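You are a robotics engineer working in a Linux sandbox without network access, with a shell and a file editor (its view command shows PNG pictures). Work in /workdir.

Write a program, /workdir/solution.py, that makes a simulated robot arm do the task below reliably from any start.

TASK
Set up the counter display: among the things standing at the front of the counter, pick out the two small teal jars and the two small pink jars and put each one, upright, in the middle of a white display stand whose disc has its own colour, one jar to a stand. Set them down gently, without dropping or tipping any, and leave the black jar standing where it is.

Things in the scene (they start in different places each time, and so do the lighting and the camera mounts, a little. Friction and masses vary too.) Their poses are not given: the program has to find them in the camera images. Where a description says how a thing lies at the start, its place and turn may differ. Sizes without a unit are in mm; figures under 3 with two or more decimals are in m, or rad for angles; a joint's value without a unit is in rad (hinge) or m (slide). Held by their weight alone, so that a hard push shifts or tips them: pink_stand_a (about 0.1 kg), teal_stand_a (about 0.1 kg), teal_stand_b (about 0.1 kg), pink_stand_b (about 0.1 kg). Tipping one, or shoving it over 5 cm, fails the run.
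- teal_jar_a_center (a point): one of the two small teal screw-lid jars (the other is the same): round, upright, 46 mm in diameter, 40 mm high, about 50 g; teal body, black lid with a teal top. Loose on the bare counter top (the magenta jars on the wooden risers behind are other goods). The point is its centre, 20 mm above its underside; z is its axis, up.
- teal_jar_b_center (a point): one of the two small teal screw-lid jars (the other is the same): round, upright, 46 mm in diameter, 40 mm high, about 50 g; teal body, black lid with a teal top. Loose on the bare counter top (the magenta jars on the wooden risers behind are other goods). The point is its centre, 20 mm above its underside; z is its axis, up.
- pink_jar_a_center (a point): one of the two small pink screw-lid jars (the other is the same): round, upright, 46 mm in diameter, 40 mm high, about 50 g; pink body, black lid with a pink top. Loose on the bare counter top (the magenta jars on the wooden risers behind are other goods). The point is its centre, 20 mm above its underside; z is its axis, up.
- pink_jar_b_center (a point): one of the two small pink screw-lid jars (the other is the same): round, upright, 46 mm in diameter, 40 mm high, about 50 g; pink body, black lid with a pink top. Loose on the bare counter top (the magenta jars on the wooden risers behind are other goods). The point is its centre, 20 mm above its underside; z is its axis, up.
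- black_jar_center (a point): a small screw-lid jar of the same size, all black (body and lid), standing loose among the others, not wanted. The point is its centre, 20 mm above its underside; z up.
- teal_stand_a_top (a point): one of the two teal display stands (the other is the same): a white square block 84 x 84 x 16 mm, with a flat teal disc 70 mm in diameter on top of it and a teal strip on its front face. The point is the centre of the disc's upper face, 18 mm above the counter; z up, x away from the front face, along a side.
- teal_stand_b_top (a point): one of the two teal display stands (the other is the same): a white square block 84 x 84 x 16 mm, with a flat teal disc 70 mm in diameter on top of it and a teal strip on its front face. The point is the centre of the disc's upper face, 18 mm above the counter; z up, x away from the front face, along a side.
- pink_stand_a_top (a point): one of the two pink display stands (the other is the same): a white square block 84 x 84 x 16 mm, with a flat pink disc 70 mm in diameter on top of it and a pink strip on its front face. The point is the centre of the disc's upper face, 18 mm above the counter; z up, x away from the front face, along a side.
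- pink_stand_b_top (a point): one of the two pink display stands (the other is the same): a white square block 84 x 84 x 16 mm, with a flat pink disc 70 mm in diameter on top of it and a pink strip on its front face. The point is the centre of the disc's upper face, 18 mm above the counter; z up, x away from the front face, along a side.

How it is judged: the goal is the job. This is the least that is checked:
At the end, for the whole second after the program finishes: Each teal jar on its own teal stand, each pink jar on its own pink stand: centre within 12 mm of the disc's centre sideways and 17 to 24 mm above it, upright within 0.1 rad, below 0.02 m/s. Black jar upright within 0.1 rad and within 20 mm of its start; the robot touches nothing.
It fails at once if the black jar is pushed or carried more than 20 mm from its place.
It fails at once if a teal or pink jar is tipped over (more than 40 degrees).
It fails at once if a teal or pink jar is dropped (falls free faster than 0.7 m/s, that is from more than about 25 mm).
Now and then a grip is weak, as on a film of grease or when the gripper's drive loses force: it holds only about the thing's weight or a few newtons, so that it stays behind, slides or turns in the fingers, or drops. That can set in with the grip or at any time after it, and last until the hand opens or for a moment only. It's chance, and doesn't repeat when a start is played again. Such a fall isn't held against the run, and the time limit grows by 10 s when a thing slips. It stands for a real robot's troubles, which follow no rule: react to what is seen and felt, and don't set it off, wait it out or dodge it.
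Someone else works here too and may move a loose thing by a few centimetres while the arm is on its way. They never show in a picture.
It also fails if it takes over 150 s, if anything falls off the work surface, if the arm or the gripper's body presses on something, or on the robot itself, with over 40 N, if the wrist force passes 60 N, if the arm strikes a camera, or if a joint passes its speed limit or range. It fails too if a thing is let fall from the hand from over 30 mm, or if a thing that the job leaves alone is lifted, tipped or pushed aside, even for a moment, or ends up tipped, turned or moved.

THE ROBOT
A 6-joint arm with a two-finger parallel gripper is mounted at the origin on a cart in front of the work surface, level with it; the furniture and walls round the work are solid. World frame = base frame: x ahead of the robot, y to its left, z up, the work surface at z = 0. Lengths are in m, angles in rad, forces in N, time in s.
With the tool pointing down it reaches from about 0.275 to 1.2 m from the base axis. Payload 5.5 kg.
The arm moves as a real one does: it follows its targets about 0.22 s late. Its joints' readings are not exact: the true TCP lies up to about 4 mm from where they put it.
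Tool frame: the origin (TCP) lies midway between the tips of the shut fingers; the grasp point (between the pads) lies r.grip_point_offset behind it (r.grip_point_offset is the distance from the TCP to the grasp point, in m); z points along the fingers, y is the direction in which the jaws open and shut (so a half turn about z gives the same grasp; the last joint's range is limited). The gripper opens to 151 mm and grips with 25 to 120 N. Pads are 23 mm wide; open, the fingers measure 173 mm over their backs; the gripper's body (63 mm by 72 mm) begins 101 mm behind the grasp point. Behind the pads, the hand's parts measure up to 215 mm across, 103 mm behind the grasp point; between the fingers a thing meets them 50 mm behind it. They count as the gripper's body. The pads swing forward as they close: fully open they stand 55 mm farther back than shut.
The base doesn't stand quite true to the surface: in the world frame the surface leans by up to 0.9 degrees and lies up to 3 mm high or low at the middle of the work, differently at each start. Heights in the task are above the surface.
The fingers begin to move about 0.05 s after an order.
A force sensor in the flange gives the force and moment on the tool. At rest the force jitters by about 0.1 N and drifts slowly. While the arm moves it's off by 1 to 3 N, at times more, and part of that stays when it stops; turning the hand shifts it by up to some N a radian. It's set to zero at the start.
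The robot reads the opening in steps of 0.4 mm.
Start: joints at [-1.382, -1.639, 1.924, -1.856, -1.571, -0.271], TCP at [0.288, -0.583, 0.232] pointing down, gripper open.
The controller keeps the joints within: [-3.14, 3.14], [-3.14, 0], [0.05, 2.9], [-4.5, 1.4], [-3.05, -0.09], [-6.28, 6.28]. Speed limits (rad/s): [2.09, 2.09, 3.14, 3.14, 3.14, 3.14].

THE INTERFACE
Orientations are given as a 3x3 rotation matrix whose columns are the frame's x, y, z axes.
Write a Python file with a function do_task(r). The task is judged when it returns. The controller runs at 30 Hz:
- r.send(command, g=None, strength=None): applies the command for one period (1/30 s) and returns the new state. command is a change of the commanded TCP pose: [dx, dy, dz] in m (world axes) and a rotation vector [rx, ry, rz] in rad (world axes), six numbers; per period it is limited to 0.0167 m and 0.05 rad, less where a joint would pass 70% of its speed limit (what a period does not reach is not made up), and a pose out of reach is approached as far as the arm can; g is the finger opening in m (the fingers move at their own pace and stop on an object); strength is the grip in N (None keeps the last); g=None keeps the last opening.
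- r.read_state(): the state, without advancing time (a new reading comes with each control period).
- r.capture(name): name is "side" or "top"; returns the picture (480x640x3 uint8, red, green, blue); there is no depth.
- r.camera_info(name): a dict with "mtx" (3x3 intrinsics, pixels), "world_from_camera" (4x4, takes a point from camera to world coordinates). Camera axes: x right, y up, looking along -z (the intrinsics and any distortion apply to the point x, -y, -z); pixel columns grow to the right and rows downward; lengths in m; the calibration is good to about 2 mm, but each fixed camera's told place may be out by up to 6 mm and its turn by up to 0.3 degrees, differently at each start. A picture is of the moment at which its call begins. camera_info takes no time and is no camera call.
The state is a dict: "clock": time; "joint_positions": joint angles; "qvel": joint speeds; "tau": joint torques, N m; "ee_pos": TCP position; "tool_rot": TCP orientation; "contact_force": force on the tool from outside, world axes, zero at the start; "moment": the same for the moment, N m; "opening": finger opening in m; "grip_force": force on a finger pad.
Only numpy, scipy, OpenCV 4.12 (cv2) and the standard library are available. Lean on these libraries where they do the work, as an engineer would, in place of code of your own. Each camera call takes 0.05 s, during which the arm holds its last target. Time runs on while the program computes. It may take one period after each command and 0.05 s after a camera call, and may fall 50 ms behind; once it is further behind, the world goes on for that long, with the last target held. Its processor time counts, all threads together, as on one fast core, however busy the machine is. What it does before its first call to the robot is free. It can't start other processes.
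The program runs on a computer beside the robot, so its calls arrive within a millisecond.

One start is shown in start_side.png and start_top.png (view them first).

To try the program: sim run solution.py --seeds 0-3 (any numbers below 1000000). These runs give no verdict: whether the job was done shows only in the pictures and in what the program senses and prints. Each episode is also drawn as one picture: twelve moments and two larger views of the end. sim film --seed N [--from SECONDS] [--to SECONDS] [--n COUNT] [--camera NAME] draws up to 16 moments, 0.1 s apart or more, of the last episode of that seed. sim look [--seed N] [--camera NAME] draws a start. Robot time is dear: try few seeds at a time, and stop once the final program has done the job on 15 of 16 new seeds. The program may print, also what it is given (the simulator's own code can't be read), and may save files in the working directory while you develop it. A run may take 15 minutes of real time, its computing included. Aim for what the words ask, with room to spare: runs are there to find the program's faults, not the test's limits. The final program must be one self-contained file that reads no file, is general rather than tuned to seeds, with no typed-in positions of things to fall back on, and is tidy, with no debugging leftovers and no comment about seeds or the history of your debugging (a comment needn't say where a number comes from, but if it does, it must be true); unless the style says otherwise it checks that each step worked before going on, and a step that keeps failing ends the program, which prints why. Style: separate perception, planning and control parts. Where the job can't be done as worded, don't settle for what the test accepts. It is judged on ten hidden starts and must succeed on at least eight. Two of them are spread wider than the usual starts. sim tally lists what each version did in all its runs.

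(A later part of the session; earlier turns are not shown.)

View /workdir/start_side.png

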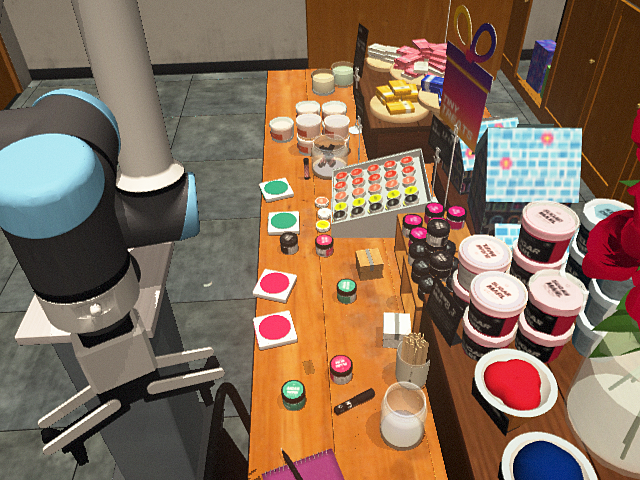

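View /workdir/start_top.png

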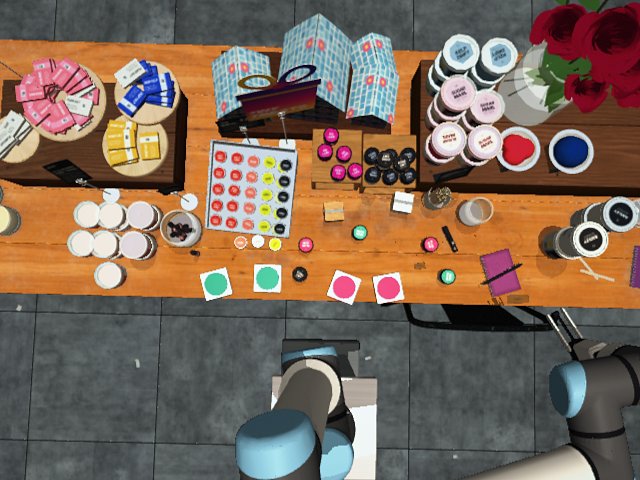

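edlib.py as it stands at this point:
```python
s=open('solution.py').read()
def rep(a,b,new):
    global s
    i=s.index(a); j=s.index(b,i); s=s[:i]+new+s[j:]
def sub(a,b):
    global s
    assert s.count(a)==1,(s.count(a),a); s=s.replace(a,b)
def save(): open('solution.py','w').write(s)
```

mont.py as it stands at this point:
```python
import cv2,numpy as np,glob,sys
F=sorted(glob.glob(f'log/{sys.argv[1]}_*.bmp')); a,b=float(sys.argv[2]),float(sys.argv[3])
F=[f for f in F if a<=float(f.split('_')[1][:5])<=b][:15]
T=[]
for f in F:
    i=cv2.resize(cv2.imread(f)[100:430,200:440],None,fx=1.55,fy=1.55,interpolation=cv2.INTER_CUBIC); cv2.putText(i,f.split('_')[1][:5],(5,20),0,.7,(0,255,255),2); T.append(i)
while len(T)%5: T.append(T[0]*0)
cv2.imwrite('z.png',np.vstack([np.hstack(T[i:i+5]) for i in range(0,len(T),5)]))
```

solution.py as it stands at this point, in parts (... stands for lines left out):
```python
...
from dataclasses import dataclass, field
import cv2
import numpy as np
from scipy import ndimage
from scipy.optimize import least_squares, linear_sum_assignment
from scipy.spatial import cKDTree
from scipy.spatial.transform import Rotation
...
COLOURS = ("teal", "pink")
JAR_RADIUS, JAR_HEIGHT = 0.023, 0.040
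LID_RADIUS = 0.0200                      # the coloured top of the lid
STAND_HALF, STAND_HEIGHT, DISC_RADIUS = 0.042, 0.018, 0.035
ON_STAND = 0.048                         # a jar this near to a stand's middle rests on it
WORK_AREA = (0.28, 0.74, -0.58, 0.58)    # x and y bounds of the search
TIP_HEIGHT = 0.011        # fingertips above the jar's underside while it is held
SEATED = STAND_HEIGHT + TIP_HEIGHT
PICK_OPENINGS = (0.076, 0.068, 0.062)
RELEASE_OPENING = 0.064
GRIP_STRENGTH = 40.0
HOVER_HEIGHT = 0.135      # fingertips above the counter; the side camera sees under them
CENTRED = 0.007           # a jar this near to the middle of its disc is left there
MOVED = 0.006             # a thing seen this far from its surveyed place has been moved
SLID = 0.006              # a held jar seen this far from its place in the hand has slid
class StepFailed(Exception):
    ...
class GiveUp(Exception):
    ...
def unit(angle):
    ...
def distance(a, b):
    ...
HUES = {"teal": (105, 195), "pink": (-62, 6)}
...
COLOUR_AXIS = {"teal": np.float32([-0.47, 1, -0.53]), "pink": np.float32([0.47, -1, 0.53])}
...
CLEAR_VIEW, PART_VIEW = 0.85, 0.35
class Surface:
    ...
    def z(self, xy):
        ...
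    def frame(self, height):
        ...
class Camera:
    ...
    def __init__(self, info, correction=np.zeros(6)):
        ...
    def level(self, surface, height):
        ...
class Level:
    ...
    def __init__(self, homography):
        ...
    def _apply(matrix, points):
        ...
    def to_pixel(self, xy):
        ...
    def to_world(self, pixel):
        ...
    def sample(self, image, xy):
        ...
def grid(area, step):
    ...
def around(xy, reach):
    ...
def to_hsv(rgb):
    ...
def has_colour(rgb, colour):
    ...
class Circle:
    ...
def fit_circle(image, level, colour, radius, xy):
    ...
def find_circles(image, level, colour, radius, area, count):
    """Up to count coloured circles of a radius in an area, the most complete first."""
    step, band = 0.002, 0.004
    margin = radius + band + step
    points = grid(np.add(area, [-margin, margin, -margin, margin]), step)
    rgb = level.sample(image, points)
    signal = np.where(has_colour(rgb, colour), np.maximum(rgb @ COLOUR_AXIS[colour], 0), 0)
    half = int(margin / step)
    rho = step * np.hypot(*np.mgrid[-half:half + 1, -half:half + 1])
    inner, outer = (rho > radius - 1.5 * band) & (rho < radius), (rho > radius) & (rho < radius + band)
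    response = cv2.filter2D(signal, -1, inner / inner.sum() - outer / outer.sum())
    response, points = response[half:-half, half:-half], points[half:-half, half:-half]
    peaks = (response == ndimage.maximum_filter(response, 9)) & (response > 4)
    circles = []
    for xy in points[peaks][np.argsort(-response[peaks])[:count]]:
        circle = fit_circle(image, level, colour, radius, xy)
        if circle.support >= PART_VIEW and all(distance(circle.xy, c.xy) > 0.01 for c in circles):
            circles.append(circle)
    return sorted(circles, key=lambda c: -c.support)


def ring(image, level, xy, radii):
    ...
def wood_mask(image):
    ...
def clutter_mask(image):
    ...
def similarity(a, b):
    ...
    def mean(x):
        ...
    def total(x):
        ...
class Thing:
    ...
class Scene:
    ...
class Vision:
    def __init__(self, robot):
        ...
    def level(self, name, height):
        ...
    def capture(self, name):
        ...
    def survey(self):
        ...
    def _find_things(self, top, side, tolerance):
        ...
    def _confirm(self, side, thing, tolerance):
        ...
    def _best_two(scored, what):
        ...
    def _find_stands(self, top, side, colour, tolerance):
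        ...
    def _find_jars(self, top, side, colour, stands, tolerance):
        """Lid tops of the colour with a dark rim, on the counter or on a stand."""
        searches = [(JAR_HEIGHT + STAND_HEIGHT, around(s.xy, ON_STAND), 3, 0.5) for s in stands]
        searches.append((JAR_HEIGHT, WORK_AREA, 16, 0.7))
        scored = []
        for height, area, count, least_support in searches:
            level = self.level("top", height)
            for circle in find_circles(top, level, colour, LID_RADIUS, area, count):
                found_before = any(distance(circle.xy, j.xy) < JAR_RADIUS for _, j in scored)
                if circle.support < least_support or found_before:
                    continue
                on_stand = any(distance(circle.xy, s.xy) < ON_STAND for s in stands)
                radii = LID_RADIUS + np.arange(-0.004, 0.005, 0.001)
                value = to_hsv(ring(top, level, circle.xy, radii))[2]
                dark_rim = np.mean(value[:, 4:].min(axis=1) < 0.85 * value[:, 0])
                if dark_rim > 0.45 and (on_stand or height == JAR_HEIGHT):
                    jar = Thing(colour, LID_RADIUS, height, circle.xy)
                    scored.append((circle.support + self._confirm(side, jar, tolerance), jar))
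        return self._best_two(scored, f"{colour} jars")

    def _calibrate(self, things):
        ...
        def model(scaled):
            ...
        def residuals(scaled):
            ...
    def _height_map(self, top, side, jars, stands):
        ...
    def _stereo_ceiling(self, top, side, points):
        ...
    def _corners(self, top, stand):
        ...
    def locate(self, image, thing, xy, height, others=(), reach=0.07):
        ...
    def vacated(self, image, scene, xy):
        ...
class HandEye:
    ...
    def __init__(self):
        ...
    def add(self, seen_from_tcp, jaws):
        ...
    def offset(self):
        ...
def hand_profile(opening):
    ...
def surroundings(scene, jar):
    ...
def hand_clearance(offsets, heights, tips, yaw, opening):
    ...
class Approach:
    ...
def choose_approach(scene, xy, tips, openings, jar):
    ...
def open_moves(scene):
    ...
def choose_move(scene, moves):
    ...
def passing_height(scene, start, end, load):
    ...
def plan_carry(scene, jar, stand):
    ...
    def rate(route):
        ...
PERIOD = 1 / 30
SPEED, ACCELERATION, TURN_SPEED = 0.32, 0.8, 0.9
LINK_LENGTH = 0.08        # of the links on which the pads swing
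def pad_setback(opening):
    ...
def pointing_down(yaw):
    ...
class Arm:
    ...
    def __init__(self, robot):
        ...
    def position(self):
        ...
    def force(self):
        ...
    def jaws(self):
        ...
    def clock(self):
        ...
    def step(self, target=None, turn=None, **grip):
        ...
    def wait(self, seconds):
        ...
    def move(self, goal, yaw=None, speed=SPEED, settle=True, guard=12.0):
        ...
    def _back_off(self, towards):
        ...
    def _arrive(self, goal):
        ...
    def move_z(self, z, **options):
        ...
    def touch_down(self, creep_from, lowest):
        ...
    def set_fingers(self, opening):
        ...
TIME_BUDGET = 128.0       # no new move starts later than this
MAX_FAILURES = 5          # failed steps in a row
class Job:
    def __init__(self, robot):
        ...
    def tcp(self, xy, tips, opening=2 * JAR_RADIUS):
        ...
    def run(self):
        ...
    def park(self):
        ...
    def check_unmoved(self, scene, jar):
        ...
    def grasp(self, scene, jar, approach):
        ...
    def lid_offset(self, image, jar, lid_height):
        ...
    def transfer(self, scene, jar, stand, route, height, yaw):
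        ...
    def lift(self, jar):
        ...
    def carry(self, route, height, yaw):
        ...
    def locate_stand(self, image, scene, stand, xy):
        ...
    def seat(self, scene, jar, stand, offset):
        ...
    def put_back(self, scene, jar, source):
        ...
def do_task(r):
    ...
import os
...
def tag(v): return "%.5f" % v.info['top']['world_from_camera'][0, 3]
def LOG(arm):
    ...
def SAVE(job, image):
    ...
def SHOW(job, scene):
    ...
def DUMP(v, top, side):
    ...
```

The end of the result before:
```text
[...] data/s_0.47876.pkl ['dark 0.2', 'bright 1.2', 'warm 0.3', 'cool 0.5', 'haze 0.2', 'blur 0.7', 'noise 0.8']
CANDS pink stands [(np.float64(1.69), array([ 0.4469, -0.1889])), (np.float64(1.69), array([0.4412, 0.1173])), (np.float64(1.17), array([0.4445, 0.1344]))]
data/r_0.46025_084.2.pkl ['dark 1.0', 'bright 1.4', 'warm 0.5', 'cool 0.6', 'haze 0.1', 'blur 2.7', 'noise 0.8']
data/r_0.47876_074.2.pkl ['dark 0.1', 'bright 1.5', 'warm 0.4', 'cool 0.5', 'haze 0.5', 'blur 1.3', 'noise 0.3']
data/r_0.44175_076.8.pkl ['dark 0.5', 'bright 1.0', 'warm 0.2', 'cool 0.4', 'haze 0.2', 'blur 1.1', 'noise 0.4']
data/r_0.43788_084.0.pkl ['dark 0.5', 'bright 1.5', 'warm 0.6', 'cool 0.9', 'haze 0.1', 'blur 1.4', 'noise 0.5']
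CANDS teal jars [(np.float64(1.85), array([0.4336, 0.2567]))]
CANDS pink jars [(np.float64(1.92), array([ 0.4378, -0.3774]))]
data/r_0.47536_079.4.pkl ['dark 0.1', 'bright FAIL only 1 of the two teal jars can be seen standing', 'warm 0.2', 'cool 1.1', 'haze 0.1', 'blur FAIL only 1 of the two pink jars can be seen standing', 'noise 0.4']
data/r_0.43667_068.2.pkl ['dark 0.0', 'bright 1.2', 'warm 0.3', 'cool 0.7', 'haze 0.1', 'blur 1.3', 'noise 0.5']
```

```bash
cd /workdir; python3 - <<'E'
from edlib import *
rep("    circles = []\n    for xy in points[peaks]","def ring(",'''    seeds = points[peaks][np.argsort(-response[peaks])[:count]]
    circles = []
    for circle in sorted((fit_circle(image, level, colour, radius, xy) for xy in seeds),
                         key=lambda c: -c.support):
        if circle.support >= PART_VIEW and all(distance(circle.xy, c.xy) > radius for c in circles):
            circles.append(circle)
    return circles


''')
save()
E
cat > dev6.py <<'E'
import numpy as np,cv2,pickle,glob,solution as S
class R:
    def __init__(s,d,f=lambda x:x): s.d=d; s.f=f
    def camera_info(s,n): return s.d[n][0]
    def capture(s,n): return s.f(s.d[n][1][0])
d=pickle.load(open('data/r_0.47536_079.4.pkl','rb')); v=S.Vision(R(d)); sc=v.survey(); t0=v.capture('top')
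for top in (t0,np.clip(t0*1.3,0,255),cv2.GaussianBlur(t0,(0,0),.8)):
  for j in sc.jars:
    L=v.level('top',j.top); val=S.to_hsv(S.ring(top,L,j.xy,.02+np.arange(-.004,.005,.001)))[2]
    print(j.colour,'sup %.2f rim %.2f'%(S.fit_circle(top,L,j.colour,j.radius,j.xy).support,np.mean(val[:,4:].min(1)<.85*val[:,0])),[(c.xy-j.xy,round(c.support,2)) for c in S.find_circles(top,L,j.colour,.02,S.around(j.xy,.048),3)])
cv2.imwrite('z.png',cv2.resize(t0[215:310,210:480,::-1],None,fx=6,fy=6,interpolation=cv2.INTER_NEAREST))
E
python3 dev6.py
```

View /workdir/z.png

```text
teal sup 1.00 rim 1.00 [(array([0., 0.]), np.float64(1.0))]
teal sup 1.00 rim 1.00 [(array([-0.,  0.]), np.float64(1.0))]
pink sup 1.00 rim 1.00 [(array([-0.,  0.]), np.float64(1.0))]
pink sup 0.98 rim 1.00 [(array([0., 0.]), np.float64(0.98)), (array([-0.0043,  0.0239]), np.float64(0.6))]
teal sup 0.79 rim 1.00 [(array([-0.0069, -0.0096]), np.float64(0.56)), (array([ 0.0138, -0.0023]), np.float64(0.52))]
teal sup 0.94 rim 1.00 [(array([ 0.    , -0.0001]), np.float64(0.94))]
pink sup 1.00 rim 0.99 [(array([ 0.0002, -0.0001]), np.float64(1.0))]
pink sup 0.88 rim 1.00 [(array([-0.0001, -0.0001]), np.float64(0.88)), (array([-0.0053,  0.0234]), np.float64(0.52))]
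teal sup 0.75 rim 1.00 [(array([0.0134, 0.0087]), np.float64(0.46))]
teal sup 0.81 rim 1.00 [(array([-0.0011, -0.0004]), np.float64(0.81))]
pink sup 0.71 rim 1.00 [(array([-0.0006, -0.0006]), np.float64(0.71)), (array([-0.0141,  0.0166]), np.float64(0.44))]
pink sup 0.92 rim 1.00 [(array([ 0.0002, -0.0015]), np.float64(0.92)), (array([-0.0038,  0.0243]), np.float64(0.65))]
[ WARN:0@1.195] global loadsave.cpp:1063 imwrite_ Unsupported depth image for selected encoder is fallbacked to CV_8U.
```

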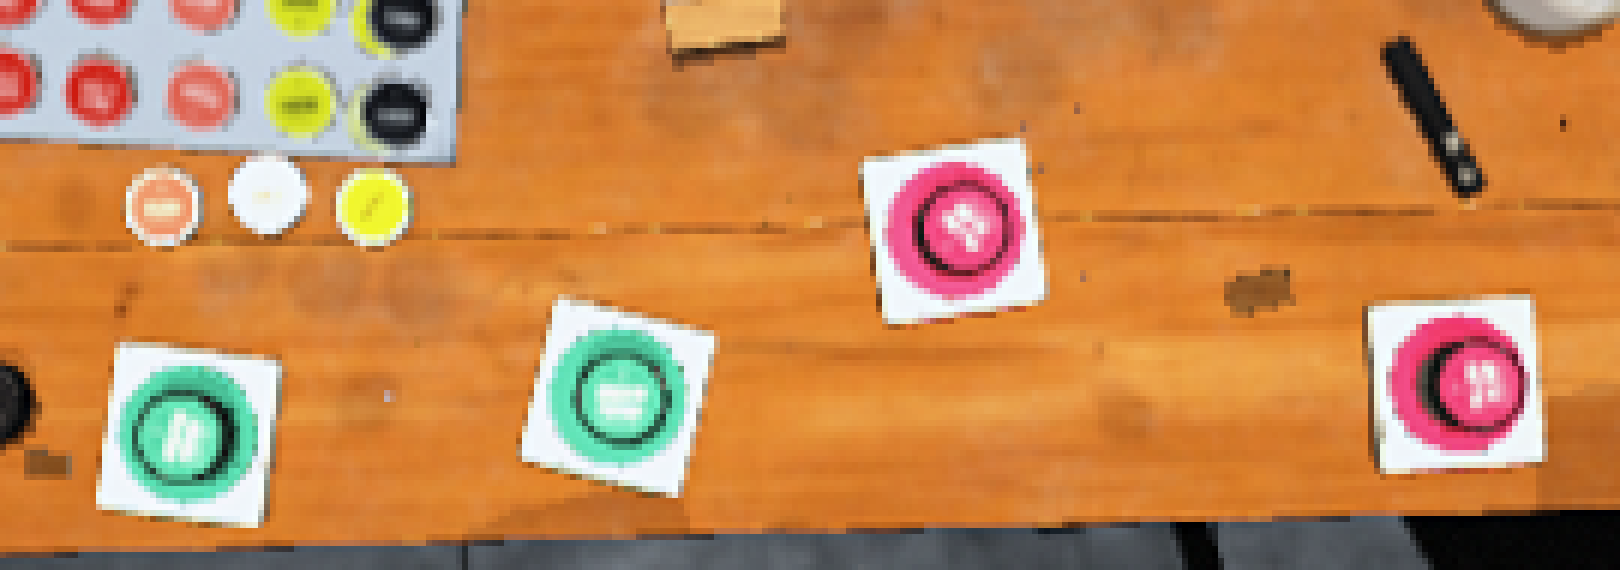

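```bash
cd /workdir; python3 - <<'E'
from edlib import *
sub("seeds = points[peaks][np.argsort(-response[peaks])[:count]]","guesses = [points.mean(axis=(0, 1)), *points[peaks][np.argsort(-response[peaks])[:count]]]")
sub("for xy in seeds","for xy in guesses")
sub("distance(circle.xy, j.xy) < JAR_RADIUS for","distance(circle.xy, j.xy) < 1.7 * JAR_RADIUS for")
sub('"""Up to count coloured circles of a radius in an area, the most complete first."""','"""Coloured circles of a radius in an area, the most complete first. They are fitted from\n    the middle of the area and from the count best matches of a ring template."""')
save()
E
python3 dev5.py | grep -e FAIL -e CANDS | cut -c1-250
rm -f log/*.bmp; sim run solution.py --seeds 6-11 > out.txt; grep -v -e CHECK -e STAND -e HELD -e GRIP -e drawn -e printed out.txt | sed 's/np.float64//g' | cut -c1-200
```

```text
seed 6: ran (100.27 s, 4.86 s of it while the program computed)
  peaks (forces smoothed over 0.04 s; joint_speed as a share of its limit): {'wrist_N': 12.43, 'joint_speed': 0.4}
    SURVEY 0.46079 1.0 [-0.0024 -0.0023  0.0017] [134.0, 173.0, 172.6, 112.8]
    PLAN teal [ 0.5593 -0.1563] [ 0.4636 -0.3978] Approach(yaw=(0.0), opening=0.076, merit=(0.0225))
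    CARRY [ 0.5593 -0.1563  0.4636 -0.3978] 0.075 0.0 [0. 0.]
    TOUCH 0.00020082600470803721 [ 2.2262 -2.3483  2.0088]
    SURVEY 0.46079 17.1 [-0.0024 -0.0023  0.0017] [134.0, 0.9, 172.9, 113.0]
    PLAN pink [ 0.4735 -0.2255] [ 0.4249 -0.0475] Approach(yaw=(0.0), opening=0.076, merit=(0.0225))
    CARRY [ 0.4735 -0.2255  0.4249 -0.0475] 0.063 0.0 [0.0004 0.    ]
    26.4 s: the grip is weak
    SURVEY 0.46079 30.1 [-0.0024 -0.0023  0.0017] [134.0, 0.9, 172.9, 113.1]
    PLAN pink [ 0.4741 -0.2256] [ 0.4249 -0.0475] Approach(yaw=(0.0), opening=0.076, merit=(0.0225))
    CARRY [ 0.4741 -0.2256  0.4249 -0.0475] 0.063 0.0 [0.0007 0.    ]
    39.4 s: the grip is weak
    SURVEY 0.46079 43.0 [-0.0024 -0.0023  0.0017] [134.0, 0.9, 113.1, 173.0]
    PLAN pink [ 0.5083 -0.2943] [0.4559 0.2834] Approach(yaw=(0.0), opening=0.076, merit=(0.0225))
    CARRY [ 0.5083 -0.2943  0.5303 -0.2049  0.4559  0.2834] 0.08 0.0 [0.0008 0.    ]
    TOUCH 0.0036299545679742903 [ 2.0564 -0.8409  3.2172]
    TOUCH 0.003614367816230899 [ 2.4006 -1.2068  1.9967]
    SURVEY 0.46079 64.6 [-0.0024 -0.0023  0.0017] [0.9, 134.0, 1.3, 172.9]
    PLAN pink [ 0.4744 -0.2255] [ 0.4249 -0.0475] Approach(yaw=(0.0), opening=0.076, merit=(0.0225))
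    CARRY [ 0.4744 -0.2255  0.4249 -0.0475] 0.063 0.0 [0.0008 0.    ]
    TOUCH 0.001676927648347825 [ 2.0991 -0.8419  1.3371]
    SURVEY 0.46079 80.5 [-0.0024 -0.0023  0.0017] [134.0, 0.9, 2.2, 1.3]
    PLAN teal [ 0.5564 -0.0217] [0.4576 0.1217] Approach(yaw=(0.9162978572970231), opening=0.076, merit=(0.020667404285405953))
    CARRY [ 0.5564 -0.0217  0.4823  0.033   0.4576  0.1217] 0.08 0.0 [0.0009 0.    ]
    TOUCH 0.001965467634937247 [ 2.4451 -1.2221  2.3274]
    SURVEY 0.46079 99.0 [-0.0024 -0.0023  0.0017] [1.3, 0.9, 2.2, 1.3]
    Done: all four jars stand within 2.2 mm of the middle of their discs
seed 7: ran (72.84 s, 3.66 s of it while the program computed)
  peaks (forces smoothed over 0.04 s; joint_speed as a share of its limit): {'wrist_N': 12.4, 'joint_speed': 0.41}
    SURVEY 0.45013 1.0 [ 0.0022  0.0076 -0.0003] [111.3, 119.9, 150.4, 100.2]
    PLAN pink [ 0.4626 -0.3456] [ 0.5554 -0.1255] Approach(yaw=(0.0), opening=0.076, merit=(0.0225))
    CARRY [ 0.4626 -0.3456  0.5554 -0.1255] 0.075 0.0 [0. 0.]
    TOUCH 0.001953913615346692 [ 0.6039 -1.0275  1.8935]
    SURVEY 0.45013 17.0 [ 0.0022  0.0076 -0.0003] [111.3, 119.8, 2.7, 100.2]
    PLAN teal [ 0.545  -0.2771] [ 0.4574 -0.1953] Approach(yaw=(0.1308996938995747), opening=0.076, merit=(0.02223820061220085))
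    CARRY [ 0.545  -0.2771  0.4574 -0.1953] 0.063 0.0 [-0.0011  0.    ]
    TOUCH 0.00028588356391033923 [ 0.732  -2.0898  2.6994]
    SURVEY 0.45013 32.3 [ 0.0022  0.0076 -0.0003] [1.0, 111.4, 2.6, 100.2]
    PLAN pink [ 0.4292 -0.0308] [0.4285 0.2083] Approach(yaw=(-0.5235987755982988), opening=0.076, merit=(0.020501756058755795))
    CARRY [ 0.4292 -0.0308  0.4285  0.2083] 0.063 0.0 [-0.0015 -0.0002]
    TOUCH -0.008425025791603282 [ 0.8159 -1.2947  1.6898]
    TOUCH -0.008459885342058406 [ 0.754  -1.6492  2.6732]
    SURVEY 0.45013 54.8 [ 0.0022  0.0076 -0.0003] [1.2, 111.3, 2.5, 0.6]
    PLAN teal [ 0.5183 -0.0122] [0.4418 0.0686] Approach(yaw=(0.0), opening=0.076, merit=(0.0225))
    CARRY [ 0.5183 -0.0122  0.4418  0.0686] 0.063 0.0 [-0.0019  0.0013]
    TOUCH 0.0004444043199439973 [ 0.2651 -1.899   1.2716]
    SURVEY 0.45013 71.5 [ 0.0022  0.0076 -0.0003] [1.1, 0.3, 2.7, 0.6]
    Done: all four jars stand within 2.7 mm of the middle of their discs
seed 8: ran (83.28 s, 4.2 s of it while the program computed)
  peaks (forces smoothed over 0.04 s; joint_speed as a share of its limit): {'wrist_N': 21.75, 'joint_speed': 0.4}; upsets: ['teal_jar_a was moved 16 mm at 2.6 s']
    SURVEY 0.44324 1.0 [-0.0028 -0.0027  0.0008] [142.0, 174.0, 265.9, 134.5]
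    PLAN teal [ 0.5496 -0.1424] [0.4603 0.2317] Approach(yaw=(0.0), opening=0.076, merit=(0.0225))
    CARRY [ 0.5496 -0.1424  0.4603  0.2317] 0.063 0.0 [0. 0.]
    3.8 s: the teal jar or something near it has been moved
    SURVEY 0.44324 7.4 [-0.0028 -0.0027  0.0008] [163.6, 141.9, 265.8, 134.6]
    PLAN teal [ 0.5495 -0.1424] [0.4604 0.2316] Approach(yaw=(0.0), opening=0.076, merit=(0.0225))
    CARRY [ 0.5495 -0.1424  0.4604  0.2316] 0.063 0.0 [0. 0.]
    TOUCH 0.0011328793901592624 [-2.0269  3.0338  2.3814]
    SURVEY 0.44324 25.5 [-0.0028 -0.0027  0.0008] [0.3, 163.6, 265.8, 134.6]
    PLAN pink [ 0.4407 -0.3365] [ 0.4269 -0.071 ] Approach(yaw=(0.0), opening=0.076, merit=(0.0225))
    CARRY [ 0.4407 -0.3365  0.4269 -0.071 ] 0.075 0.0 [-0.0014  0.    ]
    TOUCH 0.0007042953899707438 [-1.8737  2.7931  1.44  ]
    SURVEY 0.44324 41.9 [-0.0028 -0.0027  0.0008] [0.4, 163.7, 1.1, 134.6]
    PLAN teal [ 0.4725 -0.2281] [0.4255 0.066 ] Approach(yaw=(0.39269908169872414), opening=0.076, merit=(0.02171460183660255))
    CARRY [ 0.4725 -0.2281  0.5379 -0.0669  0.4255  0.066 ] 0.063 0.0 [-0.0016 -0.    ]
    TOUCH 0.0008607889888862658 [-1.3916  2.8924  2.2909]
    SURVEY 0.44324 59.3 [-0.0028 -0.0027  0.0008] [0.6, 0.5, 1.1, 134.6]
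    PLAN pink [0.4625 0.3662] [0.5505 0.0327] Approach(yaw=(-0.7853981633974483), opening=0.076, merit=(0.020929203673205103))
    CARRY [0.4625 0.3662 0.5083 0.0751 0.5505 0.0327] 0.09299999999999999 0.0 [-0.0018 -0.0006]
    TOUCH -0.008341347795259097 [-1.3033  3.2113  3.4242]
    ARRIVE [ 0.0005  0.0011 -0.0001]
    ARRIVE [-0.0005 -0.001   0.0001]
    SURVEY 0.44324 82.0 [-0.0028 -0.0027  0.0008] [0.5, 0.4, 2.2, 1.1]
    Done: all four jars stand within 2.2 mm of the middle of their discs
seed 9: ran (78.28 s, 4.1 s of it while the program computed)
  peaks (forces smoothed over 0.04 s; joint_speed as a share of its limit): {'wrist_N': 12.81, 'joint_speed': 0.42}; upsets: ['teal_jar_a was moved 22 mm at 2.7 s']
    SURVEY 0.44961 1.0 [-0.0049 -0.0011  0.0024] [106.5, 142.3, 112.9, 118.2]
    PLAN teal [ 0.5347 -0.1918] [ 0.4961 -0.291 ] Approach(yaw=(0.0), opening=0.076, merit=(0.0225))
    CARRY [ 0.5347 -0.1918  0.4961 -0.291 ] 0.063 0.0 [0. 0.]
    3.7 s: the teal jar or something near it has been moved
    SURVEY 0.44961 7.1 [-0.0049 -0.0011  0.0024] [90.4, 142.4, 112.9, 118.2]
    PLAN pink [0.4672 0.1143] [0.4478 0.284 ] Approach(yaw=(-0.2617993877991494), opening=0.076, merit=(0.0219764012244017))
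    CARRY [0.4672 0.1143 0.4478 0.284 ] 0.063 0.0 [0. 0.]
    TOUCH -5.998771750084092e-05 [-0.6386 -2.1713  2.7663]
    SURVEY 0.44961 25.2 [-0.0049 -0.0011  0.0024] [90.4, 142.3, 0.9, 112.8]
    PLAN pink [ 0.4221 -0.2058] [ 0.4237 -0.0488] Approach(yaw=(0.7853981633974483), opening=0.076, merit=(0.020929203673205103))
    CARRY [ 0.4221 -0.2058  0.4237 -0.0488] 0.063 0.0 [-0.0013  0.0003]
    TOUCH -0.00015794159717733708 [-0.8575 -1.5886  1.1523]
    SURVEY 0.44961 41.5 [-0.0049 -0.0011  0.0024] [90.4, 142.3, 1.2, 0.8]
    PLAN teal [ 0.5157 -0.2028] [ 0.4961 -0.291 ] Approach(yaw=(-0.1308996938995747), opening=0.076, merit=(0.02223820061220085))
    CARRY [ 0.5157 -0.2028  0.4961 -0.291 ] 0.063 0.0 [0.0001 0.0036]
    TOUCH 0.0010005570481170269 [-0.8584 -2.2735  1.4884]
    SURVEY 0.44961 56.4 [-0.0049 -0.0011  0.0024] [2.2, 142.3, 1.2, 0.9]
    PLAN teal [0.446  0.4264] [0.5352 0.0177] Approach(yaw=(-1.3089969389957472), opening=0.076, merit=(0.019882006122008505))
    CARRY [0.446  0.4264 0.4613 0.2156 0.5352 0.0177] 0.09299999999999999 0.0 [-0.0001  0.0037]
    TOUCH 0.0016883211594044753 [-1.2445 -2.1448  0.811 ]
    SURVEY 0.44961 77.0 [-0.0049 -0.0011  0.0024] [2.2, 3.1, 1.3, 0.9]
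    Done: all four jars stand within 3.1 mm of the middle of their discs
seed 10: ran (73.03 s, 3.59 s of it while the program computed)
  peaks (forces smoothed over 0.04 s; joint_speed as a share of its limit): {'wrist_N': 13.43, 'joint_speed': 0.44}
    SURVEY 0.46487 1.0 [-0.0046  0.008   0.0027] [108.2, 111.1, 112.8, 162.1]
    PLAN pink [0.4274 0.2805] [ 0.4264 -0.3064] Approach(yaw=(0.39269908169872414), opening=0.076, merit=(0.02171460183660255))
    CARRY [ 0.4274  0.2805  0.4264 -0.3064] 0.075 0.0 [0. 0.]
    TOUCH 0.002012956189751308 [0.301  0.4036 1.7012]
    SURVEY 0.46487 19.6 [-0.0046  0.008   0.0027] [108.2, 111.3, 2.7, 112.8]
    PLAN teal [ 0.5466 -0.1413] [ 0.4384 -0.141 ] Approach(yaw=(-0.7853981633974483), opening=0.076, merit=(0.020929203673205103))
    CARRY [ 0.5466 -0.1413  0.4384 -0.141 ] 0.063 0.0 [-0.0006 -0.0002]
    TOUCH 0.000988624015444188 [0.3575 0.6896 2.6083]
    SURVEY 0.46487 36.0 [-0.0046  0.008   0.0027] [0.4, 111.2, 2.7, 112.8]
    PLAN teal [0.5487 0.038 ] [0.4614 0.122 ] Approach(yaw=(-0.39269908169872414), opening=0.076, merit=(0.020558219330350583))
    CARRY [0.5487 0.038  0.4614 0.122 ] 0.063 0.0 [-0.0027  0.0037]
    TOUCH 0.0006597992508194893 [0.4268 0.3732 2.495 ]
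    SURVEY 0.46487 53.2 [-0.0046  0.008   0.0027] [1.2, 0.4, 2.7, 112.6]
    PLAN pink [0.4843 0.2324] [ 0.4569 -0.025 ] Approach(yaw=(-1.0471975511965976), opening=0.076, merit=(0.015822530850989308))
    CARRY [ 0.4843  0.2324  0.4569 -0.025 ] 0.09299999999999999 0.0 [-0.0029  0.0038]
    TOUCH 0.0011608908001029955 [1.09   0.8997 2.2191]
    SURVEY 0.46487 71.7 [-0.0046  0.008   0.0027] [0.4, 1.2, 0.9, 2.7]
    Done: all four jars stand within 2.7 mm of the middle of their discs
seed 11: ran (75.98 s, 3.51 s of it while the program computed)
  peaks (forces smoothed over 0.04 s; joint_speed as a share of its limit): {'wrist_N': 11.15, 'joint_speed': 0.42}
    SURVEY 0.42818 0.9 [ 0.0045 -0.0033 -0.0019] [236.7, 105.4, 136.0, 146.0]
    PLAN pink [0.4233 0.2463] [0.4522 0.1032] Approach(yaw=(0.0), opening=0.076, merit=(0.0225))
    CARRY [0.4233 0.2463 0.4522 0.1032] 0.063 0.0 [0. 0.]
    TOUCH 0.0007662582970413973 [-1.2287  0.6096  2.2579]
    SURVEY 0.42818 18.7 [ 0.0045 -0.0033 -0.0019] [236.7, 105.4, 1.8, 136.1]
    PLAN teal [0.4529 0.3399] [ 0.4346 -0.2864] Approach(yaw=(-0.2617993877991494), opening=0.076, merit=(0.0219764012244017))
    CARRY [ 0.4529  0.3399  0.5337  0.0241  0.4346 -0.2864] 0.09999999999999999 0.0 [-0.0048 -0.    ]
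    TOUCH 0.0014434345258440909 [-1.0413  0.421   2.7669]
    SURVEY 0.42818 38.8 [ 0.0045 -0.0033 -0.0019] [2.3, 105.4, 1.9, 136.0]
    PLAN pink [ 0.5918 -0.2601] [ 0.4372 -0.0671] Approach(yaw=(1.3089969389957472), opening=0.076, merit=(0.018880852836772162))
    CARRY [ 0.5918 -0.2601  0.5218 -0.2687  0.4372 -0.0671] 0.13500000000000004 0.0 [-0.0052  0.0005]
    TOUCH -0.000130058743109656 [-0.7153  0.0748  2.9514]
    SURVEY 0.42818 57.6 [ 0.0045 -0.0033 -0.0019] [2.4, 105.4, 1.3, 1.9]
    PLAN teal [ 0.5696 -0.0294] [ 0.5459 -0.1321] Approach(yaw=(-1.0471975511965976), opening=0.076, merit=(0.01774637043123635))
    CARRY [ 0.5696 -0.0294  0.5459 -0.1321] 0.063 0.0 [-0.0051  0.0008]
    TOUCH 0.0007444673397101927 [-0.8735 -0.721   2.9509]
    SURVEY 0.42818 74.7 [ 0.0045 -0.0033 -0.0019] [2.3, 2.1, 1.4, 2.0]
    Done: all four jars stand within 2.3 mm of the middle of their discs
6 run
```

```bash
cd /workdir; awk '/SURVEY 0.45013 32.3/,/SURVEY 0.45013 54.8/' out.txt | cut -c1-120; awk '/SURVEY 0.44324 59.3/,/Done/' out.txt | cut -c1-120; awk '$1>42 && $1<51 && NR%5==0' log/0.45013.txt; echo;  awk '$1>70.5 && $1<82 && NR%5==0' log/0.44324.txt; python3 mont.py 0.45013 38 54
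```

View /workdir/z.png

```text
    SURVEY 0.45013 32.3 [ 0.0022  0.0076 -0.0003] [1.0, 111.4, 2.6, 100.2]
    PLAN pink [ 0.4292 -0.0308] [0.4285 0.2083] Approach(yaw=np.float64(-0.5235987755982988), opening=0.076, merit=np.fl
    CARRY [ 0.4292 -0.0308  0.4285  0.2083] 0.063 0.0 [-0.0015 -0.0002]
    CHECK 35.3 [-0.0001 -0.0001]
    CHECK 36.6 [ 0.     -0.0001]
    CHECK 38.4 [0.0001 0.    ]
    GRIP 0.044178 41.42968908883631 [ 0.3866 -2.9858  5.8031]
    HELD 38.8 [-0.0036  0.0001] 41.4
    HELD 39.7 [-0.0031 -0.0005] 41.0
    STAND [0.0002 0.0006]
    HELD 42.2 [-0.0031 -0.0029] 41.0
    TOUCH -0.008425025791603282 [ 0.8159 -1.2947  1.6898]
    STAND [0.0004 0.0007]
    HELD 45.8 [-0.0036  0.0003] 9.1
    TOUCH -0.008459885342058406 [ 0.754  -1.6492  2.6732]
    STAND [0.0004 0.0004]
    HELD 49.5 [-0.0032 -0.0002] 11.8
    SURVEY 0.45013 54.8 [ 0.0022  0.0076 -0.0003] [1.2, 111.3, 2.5, 0.6]
    SURVEY 0.44324 59.3 [-0.0028 -0.0027  0.0008] [0.6, 0.5, 1.1, 134.6]
    PLAN pink [0.4625 0.3662] [0.5505 0.0327] Approach(yaw=np.float64(-0.7853981633974483), opening=0.076, merit=np.floa
    CARRY [0.4625 0.3662 0.5083 0.0751 0.5505 0.0327] 0.09299999999999999 0.0 [-0.0018 -0.0006]
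    CHECK 63.5 [-0.0001  0.    ]
    CHECK 64.8 [-0.0004  0.0002]
    CHECK 66.5 [ 0.     -0.0002]
    GRIP 0.044178 41.354691891465336 [-1.7787  8.3838  4.5295]
    HELD 67.0 [ 0.0004 -0.003 ] 41.4
    HELD 67.8 [ 0.0007 -0.0046] 40.9
    STAND [ 0.0001 -0.0013]
    HELD 72.0 [-0.0015 -0.0001] 8.8
    TOUCH -0.008341347795259097 [-1.3033  3.2113  3.4242]
    STAND [ 0.0011 -0.0013]
    HELD 76.1 [-0.0016 -0.0008] 40.4
    ARRIVE [ 0.0005  0.0011 -0.0001]
    ARRIVE [-0.0005 -0.001   0.0001]
    SURVEY 0.44324 82.0 [-0.0028 -0.0027  0.0008] [0.5, 0.4, 2.2, 1.1]
    Done: all four jars stand within 2.2 mm of the middle of their discs
42.1917 0.4288 0.2085 0.0615 0.4285 0.2080 0.0618 0.4586 -2.3261 -0.6769 0.0442 40.9739
42.3583 0.4316 0.2115 0.0582 0.4291 0.2088 0.0612 -0.4476 -2.8160 -0.4904 0.0442 40.9740
42.5250 0.4318 0.2118 0.0579 0.4307 0.2106 0.0592 0.1722 -2.2921 -0.4564 0.0442 40.9741
42.6917 0.4318 0.2118 0.0579 0.4315 0.2114 0.0582 0.5760 -2.2234 -0.9793 0.0442 40.9737
42.8583 0.4318 0.2118 0.0569 0.4317 0.2117 0.0579 0.0763 -1.8935 -0.8676 0.0442 40.9737
43.0250 0.4318 0.2118 0.0519 0.4318 0.2118 0.0566 -0.5826 -1.6739 0.0260 0.0442 40.9734
43.1917 0.4318 0.2118 0.0469 0.4318 0.2118 0.0529 0.6553 -1.2794 -0.2166 0.0442 40.9738
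43.3583 0.4318 0.2118 0.0419 0.4318 0.2118 0.0482 -0.2662 -1.2865 -0.4685 0.0442 40.9733
43.5250 0.4318 0.2118 0.0369 0.4318 0.2118 0.0432 0.5908 -1.7629 -0.9644 0.0450 18.8402
43.6917 0.4318 0.2118 0.0333 0.4318 0.2118 0.0383 0.5757 -1.2760 -1.6668 0.0454 12.7889
43.8583 0.4318 0.2118 0.0318 0.4318 0.2118 0.0346 0.4917 -2.3137 -0.2784 0.0454 12.7744
44.0250 0.4318 0.2118 0.0303 0.4318 0.2118 0.0324 0.0561 -1.5091 -0.9396 0.0454 12.7738
44.1917 0.4318 0.2118 0.0288 0.4318 0.2118 0.0307 0.8756 -1.5370 -0.1811 0.0454 12.7742
44.3583 0.4318 0.2118 0.0273 0.4318 0.2118 0.0292 0.4895 -1.9048 1.9600 0.0454 12.4022
44.5250 0.4318 0.2118 0.0258 0.4319 0.2118 0.0278 0.2694 -2.1061 1.8814 0.0454 12.9294
44.6917 0.4318 0.2118 0.0243 0.4319 0.2118 0.0263 -0.2852 -1.9054 0.7023 0.0454 12.7889
44.8583 0.4318 0.2118 0.0228 0.4319 0.2118 0.0248 -0.0051 -1.6039 1.1809 0.0454 12.7795
45.0250 0.4318 0.2118 0.0213 0.4319 0.2118 0.0233 -0.3157 -2.1955 1.1612 0.0454 12.7785
45.1917 0.4318 0.2118 0.0198 0.4319 0.2118 0.0218 -0.0914 -1.8660 1.1001 0.0454 12.7745
45.3583 0.4318 0.2118 0.0183 0.4319 0.2118 0.0203 0.3551 -1.3999 1.5532 0.0454 12.7774
45.5250 0.4318 0.2118 0.0194 0.4325 0.2118 0.0193 -0.0129 -1.2471 10.3258 0.0454 13.4636
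45.6917 0.4318 0.2118 0.0194 0.4324 0.2118 0.0194 0.9210 -1.3463 3.1529 0.0454 9.7795
45.9083 0.4318 0.2118 0.0200 0.4321 0.2118 0.0195 1.0642 -1.8426 1.3991 0.0454 12.6294
46.0750 0.4318 0.2118 0.0249 0.4317 0.2118 0.0203 0.4991 -1.6953 -0.8831 0.0454 12.7671
46.2417 0.4318 0.2118 0.0309 0.4317 0.2118 0.0240 0.3282 -1.7132 -1.3591 0.0454 12.7806
46.4083 0.4318 0.2118 0.0329 0.4318 0.2118 0.0290 0.4342 -2.1598 -0.2010 0.0454 12.7800
46.5750 0.4318 0.2118 0.0329 0.4319 0.2118 0.0318 1.0562 -1.7388 -1.4239 0.0454 12.7802
46.7417 0.4318 0.2118 0.0329 0.4318 0.2118 0.0326 0.2411 -2.1483 -1.3422 0.0454 12.7802
46.9083 0.4321 0.2097 0.0329 0.4318 0.2115 0.0328 0.5795 -1.6275 -1.5608 0.0454 12.7800
47.0750 0.4322 0.2086 0.0329 0.4320 0.2101 0.0328 0.0517 -1.6395 -1.5206 0.0454 12.7799
47.2417 0.4322 0.2086 0.0329 0.4321 0.2091 0.0329 0.4864 -1.5400 -0.3656 0.0454 12.7796
47.4083 0.4322 0.2086 0.0329 0.4322 0.2087 0.0329 0.2843 -1.3810 -0.4044 0.0454 12.7800
47.5750 0.4322 0.2086 0.0314 0.4322 0.2087 0.0326 0.9595 -1.3694 -0.6660 0.0454 12.7791
47.7417 0.4322 0.2086 0.0299 0.4322 0.2086 0.0316 0.9465 -1.3060 -0.8353 0.0454 12.7798
47.9083 0.4322 0.2086 0.0284 0.4322 0.2086 0.0303 0.2345 -1.3416 -0.3471 0.0454 12.7797
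48.0750 0.4322 0.2086 0.0269 0.4322 0.2086 0.0288 0.1786 -1.1718 -0.6526 0.0454 12.7796
48.2417 0.4322 0.2086 0.0254 0.4322 0.2086 0.0273 0.1283 -1.3846 -0.7628 0.0454 12.7793
48.4083 0.4322 0.2086 0.0239 0.4322 0.2086 0.0258 0.6660 -1.5918 -0.5986 0.0454 12.7795
48.5750 0.4322 0.2086 0.0224 0.4322 0.2086 0.0243 0.5380 -2.2352 -0.5820 0.0454 12.7796
48.7417 0.4322 0.2086 0.0209 0.4322 0.2086 0.0228 0.3391 -1.4132 -0.4244 0.0454 12.7791
48.9083 0.4322 0.2086 0.0194 0.4322 0.2086 0.0213 0.5430 -2.0740 -0.0266 0.0454 12.7790
49.0750 0.4322 0.2086 0.0179 0.4322 0.2086 0.0198 0.4064 -1.5592 -0.2002 0.0454 12.7790
49.2417 0.4322 0.2086 0.0193 0.4331 0.2087 0.0193 0.0129 -1.3462 9.8714 0.0454 18.1844
49.4083 0.4322 0.2086 0.0193 0.4327 0.2087 0.0194 1.2994 -1.6770 3.1745 0.0454 12.2141
49.6250 0.4322 0.2086 0.0193 0.4323 0.2086 0.0194 0.3090 -1.3623 0.2462 0.0517 0.0000
49.7917 0.4322 0.2086 0.0193 0.4322 0.2086 0.0193 1.0680 -1.9194 -0.0582 0.0641 0.0000
49.9583 0.4322 0.2086 0.0244 0.4322 0.2086 0.0195 0.5623 -1.9230 -0.5101 0.0641 0.0000
50.1250 0.4322 0.2086 0.0498 0.4320 0.2086 0.0251 0.6191 -2.7564 -0.9997 0.0641 0.0000
50.2917 0.4322 0.2086 0.0955 0.4323 0.2086 0.0463 0.1487 -1.7187 -1.3468 0.0641 0.0000
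50.4583 0.4322 0.2086 0.1462 0.4332 0.2087 0.0849 0.7211 -0.8134 0.0773 0.0641 0.0000
50.6250 0.4322 0.2086 0.1843 0.4340 0.2088 0.1313 0.6134 -1.2819 0.5453 0.0641 0.0000
50.7917 0.4322 0.2086 0.2012 0.4338 0.2088 0.1704 0.4566 -1.4014 0.9181 0.0641 0.0000
50.9583 0.4306 0.2000 0.2023 0.4330 0.2082 0.1923 0.2557 -1.9030 0.6663 0.0641 0.0000

70.5167 0.5169 0.0664 0.0888 0.5100 0.0756 0.0887 -3.1367 8.7597 -0.3034 0.0454 8.7502
70.6833 0.5247 0.0586 0.0888 0.5156 0.0684 0.0887 -3.3918 7.3009 -1.0338 0.0454 8.7503
70.8500 0.5326 0.0507 0.0888 0.5227 0.0608 0.0887 -3.3176 6.6761 -0.9647 0.0454 8.7520
71.0167 0.5404 0.0429 0.0888 0.5304 0.0530 0.0887 -2.8382 5.0017 -0.1828 0.0454 8.7545
71.1833 0.5476 0.0356 0.0888 0.5381 0.0452 0.0887 -1.7373 4.9364 -0.5365 0.0454 8.7567
71.3500 0.5505 0.0327 0.0888 0.5451 0.0382 0.0888 -1.8390 3.3590 -0.9927 0.0454 8.7585
71.5167 0.5505 0.0327 0.0888 0.5489 0.0343 0.0887 -1.7575 3.5219 -0.2423 0.0454 8.7592
71.6833 0.5505 0.0327 0.0888 0.5501 0.0331 0.0887 -2.1336 3.0777 -0.0940 0.0454 8.7598
71.8500 0.5505 0.0327 0.0888 0.5504 0.0328 0.0887 -1.7679 3.1249 -0.5636 0.0454 8.7603
72.0667 0.5506 0.0326 0.0872 0.5505 0.0327 0.0887 -2.0868 3.2899 -0.5480 0.0454 8.7602
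72.2333 0.5512 0.0322 0.0749 0.5508 0.0326 0.0865 -1.9236 3.5245 0.2337 0.0454 8.7596
72.4000 0.5519 0.0317 0.0599 0.5512 0.0322 0.0770 -1.6870 2.7017 0.2105 0.0454 8.7603
72.5667 0.5521 0.0315 0.0548 0.5517 0.0318 0.0645 -2.2806 2.9381 -1.3350 0.0454 8.7614
72.7333 0.5521 0.0315 0.0548 0.5519 0.0317 0.0575 -2.0362 2.8018 -0.8170 0.0454 8.7614
72.9000 0.5521 0.0315 0.0548 0.5520 0.0316 0.0554 -2.0294 3.1319 -0.0909 0.0454 8.7609
73.0667 0.5521 0.0315 0.0548 0.5521 0.0315 0.0549 -2.0421 3.3526 0.2905 0.0454 8.7605
73.2333 0.5521 0.0315 0.0498 0.5521 0.0315 0.0540 -2.1493 3.5003 -0.3978 0.0454 8.7604
73.4000 0.5521 0.0315 0.0448 0.5521 0.0315 0.0506 -2.5853 2.6180 -0.5668 0.0454 8.7609
73.5667 0.5521 0.0315 0.0398 0.5521 0.0315 0.0460 -2.2255 2.9426 -0.4401 0.0454 8.7606
73.7333 0.5521 0.0315 0.0348 0.5521 0.0315 0.0411 -2.0615 3.2368 -0.1413 0.0454 8.7607
73.9000 0.5521 0.0315 0.0305 0.5521 0.0315 0.0361 -1.4200 2.4527 -0.3521 0.0454 8.7606
74.0667 0.5521 0.0315 0.0290 0.5520 0.0315 0.0320 -1.7023 3.0027 -1.0163 0.0454 8.7608
74.2333 0.5521 0.0315 0.0275 0.5521 0.0315 0.0296 -2.2594 3.4307 -0.7148 0.0454 8.7610
74.4000 0.5521 0.0315 0.0260 0.5521 0.0315 0.0279 -1.7705 2.6550 -0.6011 0.0454 8.7609
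74.5667 0.5521 0.0315 0.0245 0.5521 0.0315 0.0263 -2.1210 2.3310 -0.0483 0.0454 8.7588
74.7333 0.5521 0.0315 0.0230 0.5521 0.0315 0.0248 -1.9997 2.7179 0.0101 0.0454 8.7567
74.9000 0.5521 0.0315 0.0215 0.5522 0.0315 0.0234 -1.9385 2.7306 1.3901 0.0454 8.5364
75.0667 0.5521 0.0315 0.0200 0.5522 0.0315 0.0219 -2.4677 2.4115 0.8171 0.0454 8.8887
75.2333 0.5521 0.0315 0.0185 0.5522 0.0315 0.0204 -2.0523 2.1119 1.3181 0.0454 8.7797
75.4000 0.5521 0.0315 0.0170 0.5522 0.0315 0.0189 -2.5370 2.6847 1.5563 0.0454 8.7535
75.5667 0.5521 0.0315 0.0155 0.5522 0.0315 0.0174 -2.7349 3.1579 0.9710 0.0454 8.7537
75.7333 0.5521 0.0315 0.0140 0.5526 0.0314 0.0163 -6.1007 4.2066 19.6981 0.0446 41.6368
75.9000 0.5521 0.0315 0.0163 0.5531 0.0313 0.0164 -0.4928 3.0358 7.2265 0.0446 40.5467
76.0667 0.5521 0.0315 0.0163 0.5526 0.0314 0.0164 -1.3033 3.2113 3.4242 0.0446 40.3590
76.2833 0.5521 0.0315 0.0163 0.5521 0.0315 0.0163 -2.2686 2.8899 0.2819 0.0613 0.0000
76.4500 0.5521 0.0315 0.0163 0.5521 0.0315 0.0163 -2.0460 3.1421 -0.0032 0.0641 0.0000
76.6167 0.5521 0.0315 0.0292 0.5520 0.0315 0.0174 -2.4356 3.1877 -1.3283 0.0641 0.0000
76.7833 0.5521 0.0315 0.0636 0.5519 0.0316 0.0286 -1.6016 2.7453 -1.2190 0.0641 0.0000
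76.9500 0.5521 0.0315 0.1143 0.5524 0.0314 0.0576 -1.3380 2.5617 -1.0680 0.0641 0.0000
77.1167 0.5521 0.0315 0.1633 0.5534 0.0312 0.1017 -1.9181 3.5852 -0.1430 0.0641 0.0000
77.2833 0.5521 0.0315 0.1934 0.5538 0.0311 0.1477 -3.8190 1.9688 0.2130 0.0641 0.0000
77.4500 0.5518 0.0307 0.2021 0.5533 0.0312 0.1811 -2.1420 2.6589 1.0703 0.0641 0.0000
77.6167 0.5448 0.0144 0.2029 0.5518 0.0292 0.1964 -1.3654 3.4563 0.2454 0.0641 0.0000
77.7833 0.5291 -0.0221 0.2046 0.5456 0.0154 0.2014 -1.4433 3.8873 -0.3186 0.0641 0.0000
77.9500 0.5082 -0.0708 0.2070 0.5325 -0.0162 0.2041 -1.6748 4.2028 -0.7062 0.0641 0.0000
78.1167 0.4873 -0.1196 0.2094 0.5144 -0.0598 0.2065 -1.1415 1.9708 -0.4987 0.0641 0.0000
78.2833 0.4663 -0.1683 0.2118 0.4944 -0.1072 0.2089 -1.8153 1.8610 0.0148 0.0641 0.0000
78.4500 0.4454 -0.2170 0.2142 0.4738 -0.1555 0.2112 -2.5427 3.2721 0.0944 0.0641 0.0000
78.6167 0.4245 -0.2658 0.2165 0.4530 -0.2040 0.2135 -1.9464 2.5870 -0.3581 0.0641 0.0000
78.7833 0.4036 -0.3145 0.2189 0.4322 -0.2526 0.2159 -1.7856 3.8026 0.5095 0.0641 0.0000
78.9500 0.3826 -0.3632 0.2213 0.4113 -0.3011 0.2183 -1.2809 3.2023 1.2705 0.0641 0.0000
79.1167 0.3617 -0.4120 0.2237 0.3904 -0.3497 0.2208 -2.1202 2.1552 0.1999 0.0641 0.0000
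79.2833 0.3408 -0.4607 0.2261 0.3694 -0.3984 0.2233 -1.7526 2.9595 1.1738 0.0641 0.0000
79.4500 0.3198 -0.5094 0.2284 0.3484 -0.4470 0.2258 -2.1105 2.7802 -0.3791 0.0641 0.0000
79.6167 0.3010 -0.5533 0.2306 0.3274 -0.4956 0.2282 -1.2862 4.1240 -0.2030 0.0641 0.0000
79.7833 0.2905 -0.5776 0.2318 0.3085 -0.5387 0.2303 -2.1499 0.8505 0.3685 0.0641 0.0000
79.9500 0.2885 -0.5825 0.2320 0.2958 -0.5669 0.2314 -2.2106 1.6920 -0.3921 0.0641 0.0000
80.1167 0.2885 -0.5825 0.2320 0.2904 -0.5783 0.2318 -1.6576 2.9054 0.0580 0.0641 0.0000
80.2833 0.2885 -0.5825 0.2320 0.2889 -0.5814 0.2319 -1.3772 3.0461 -0.3636 0.0641 0.0000
80.4500 0.2885 -0.5823 0.2320 0.2885 -0.5824 0.2320 -2.1763 3.4236 0.0578 0.0641 0.0000
80.6167 0.2885 -0.5825 0.2320 0.2882 -0.5831 0.2320 -2.3479 4.1438 -0.2378 0.0641 0.0000
80.7833 0.2885 -0.5825 0.2320 0.2880 -0.5835 0.2321 -2.1869 3.4737 -0.2261 0.0641 0.0000
80.9500 0.2883 -0.5828 0.2320 0.2880 -0.5835 0.2321 -2.2391 3.9116 -0.2829 0.0641 0.0000
81.1167 0.2885 -0.5825 0.2320 0.2882 -0.5830 0.2320 -2.3571 3.6949 -0.4889 0.0641 0.0000
81.2833 0.2885 -0.5825 0.2320 0.2884 -0.5827 0.2320 -1.7898 3.4822 -0.6197 0.0641 0.0000
```

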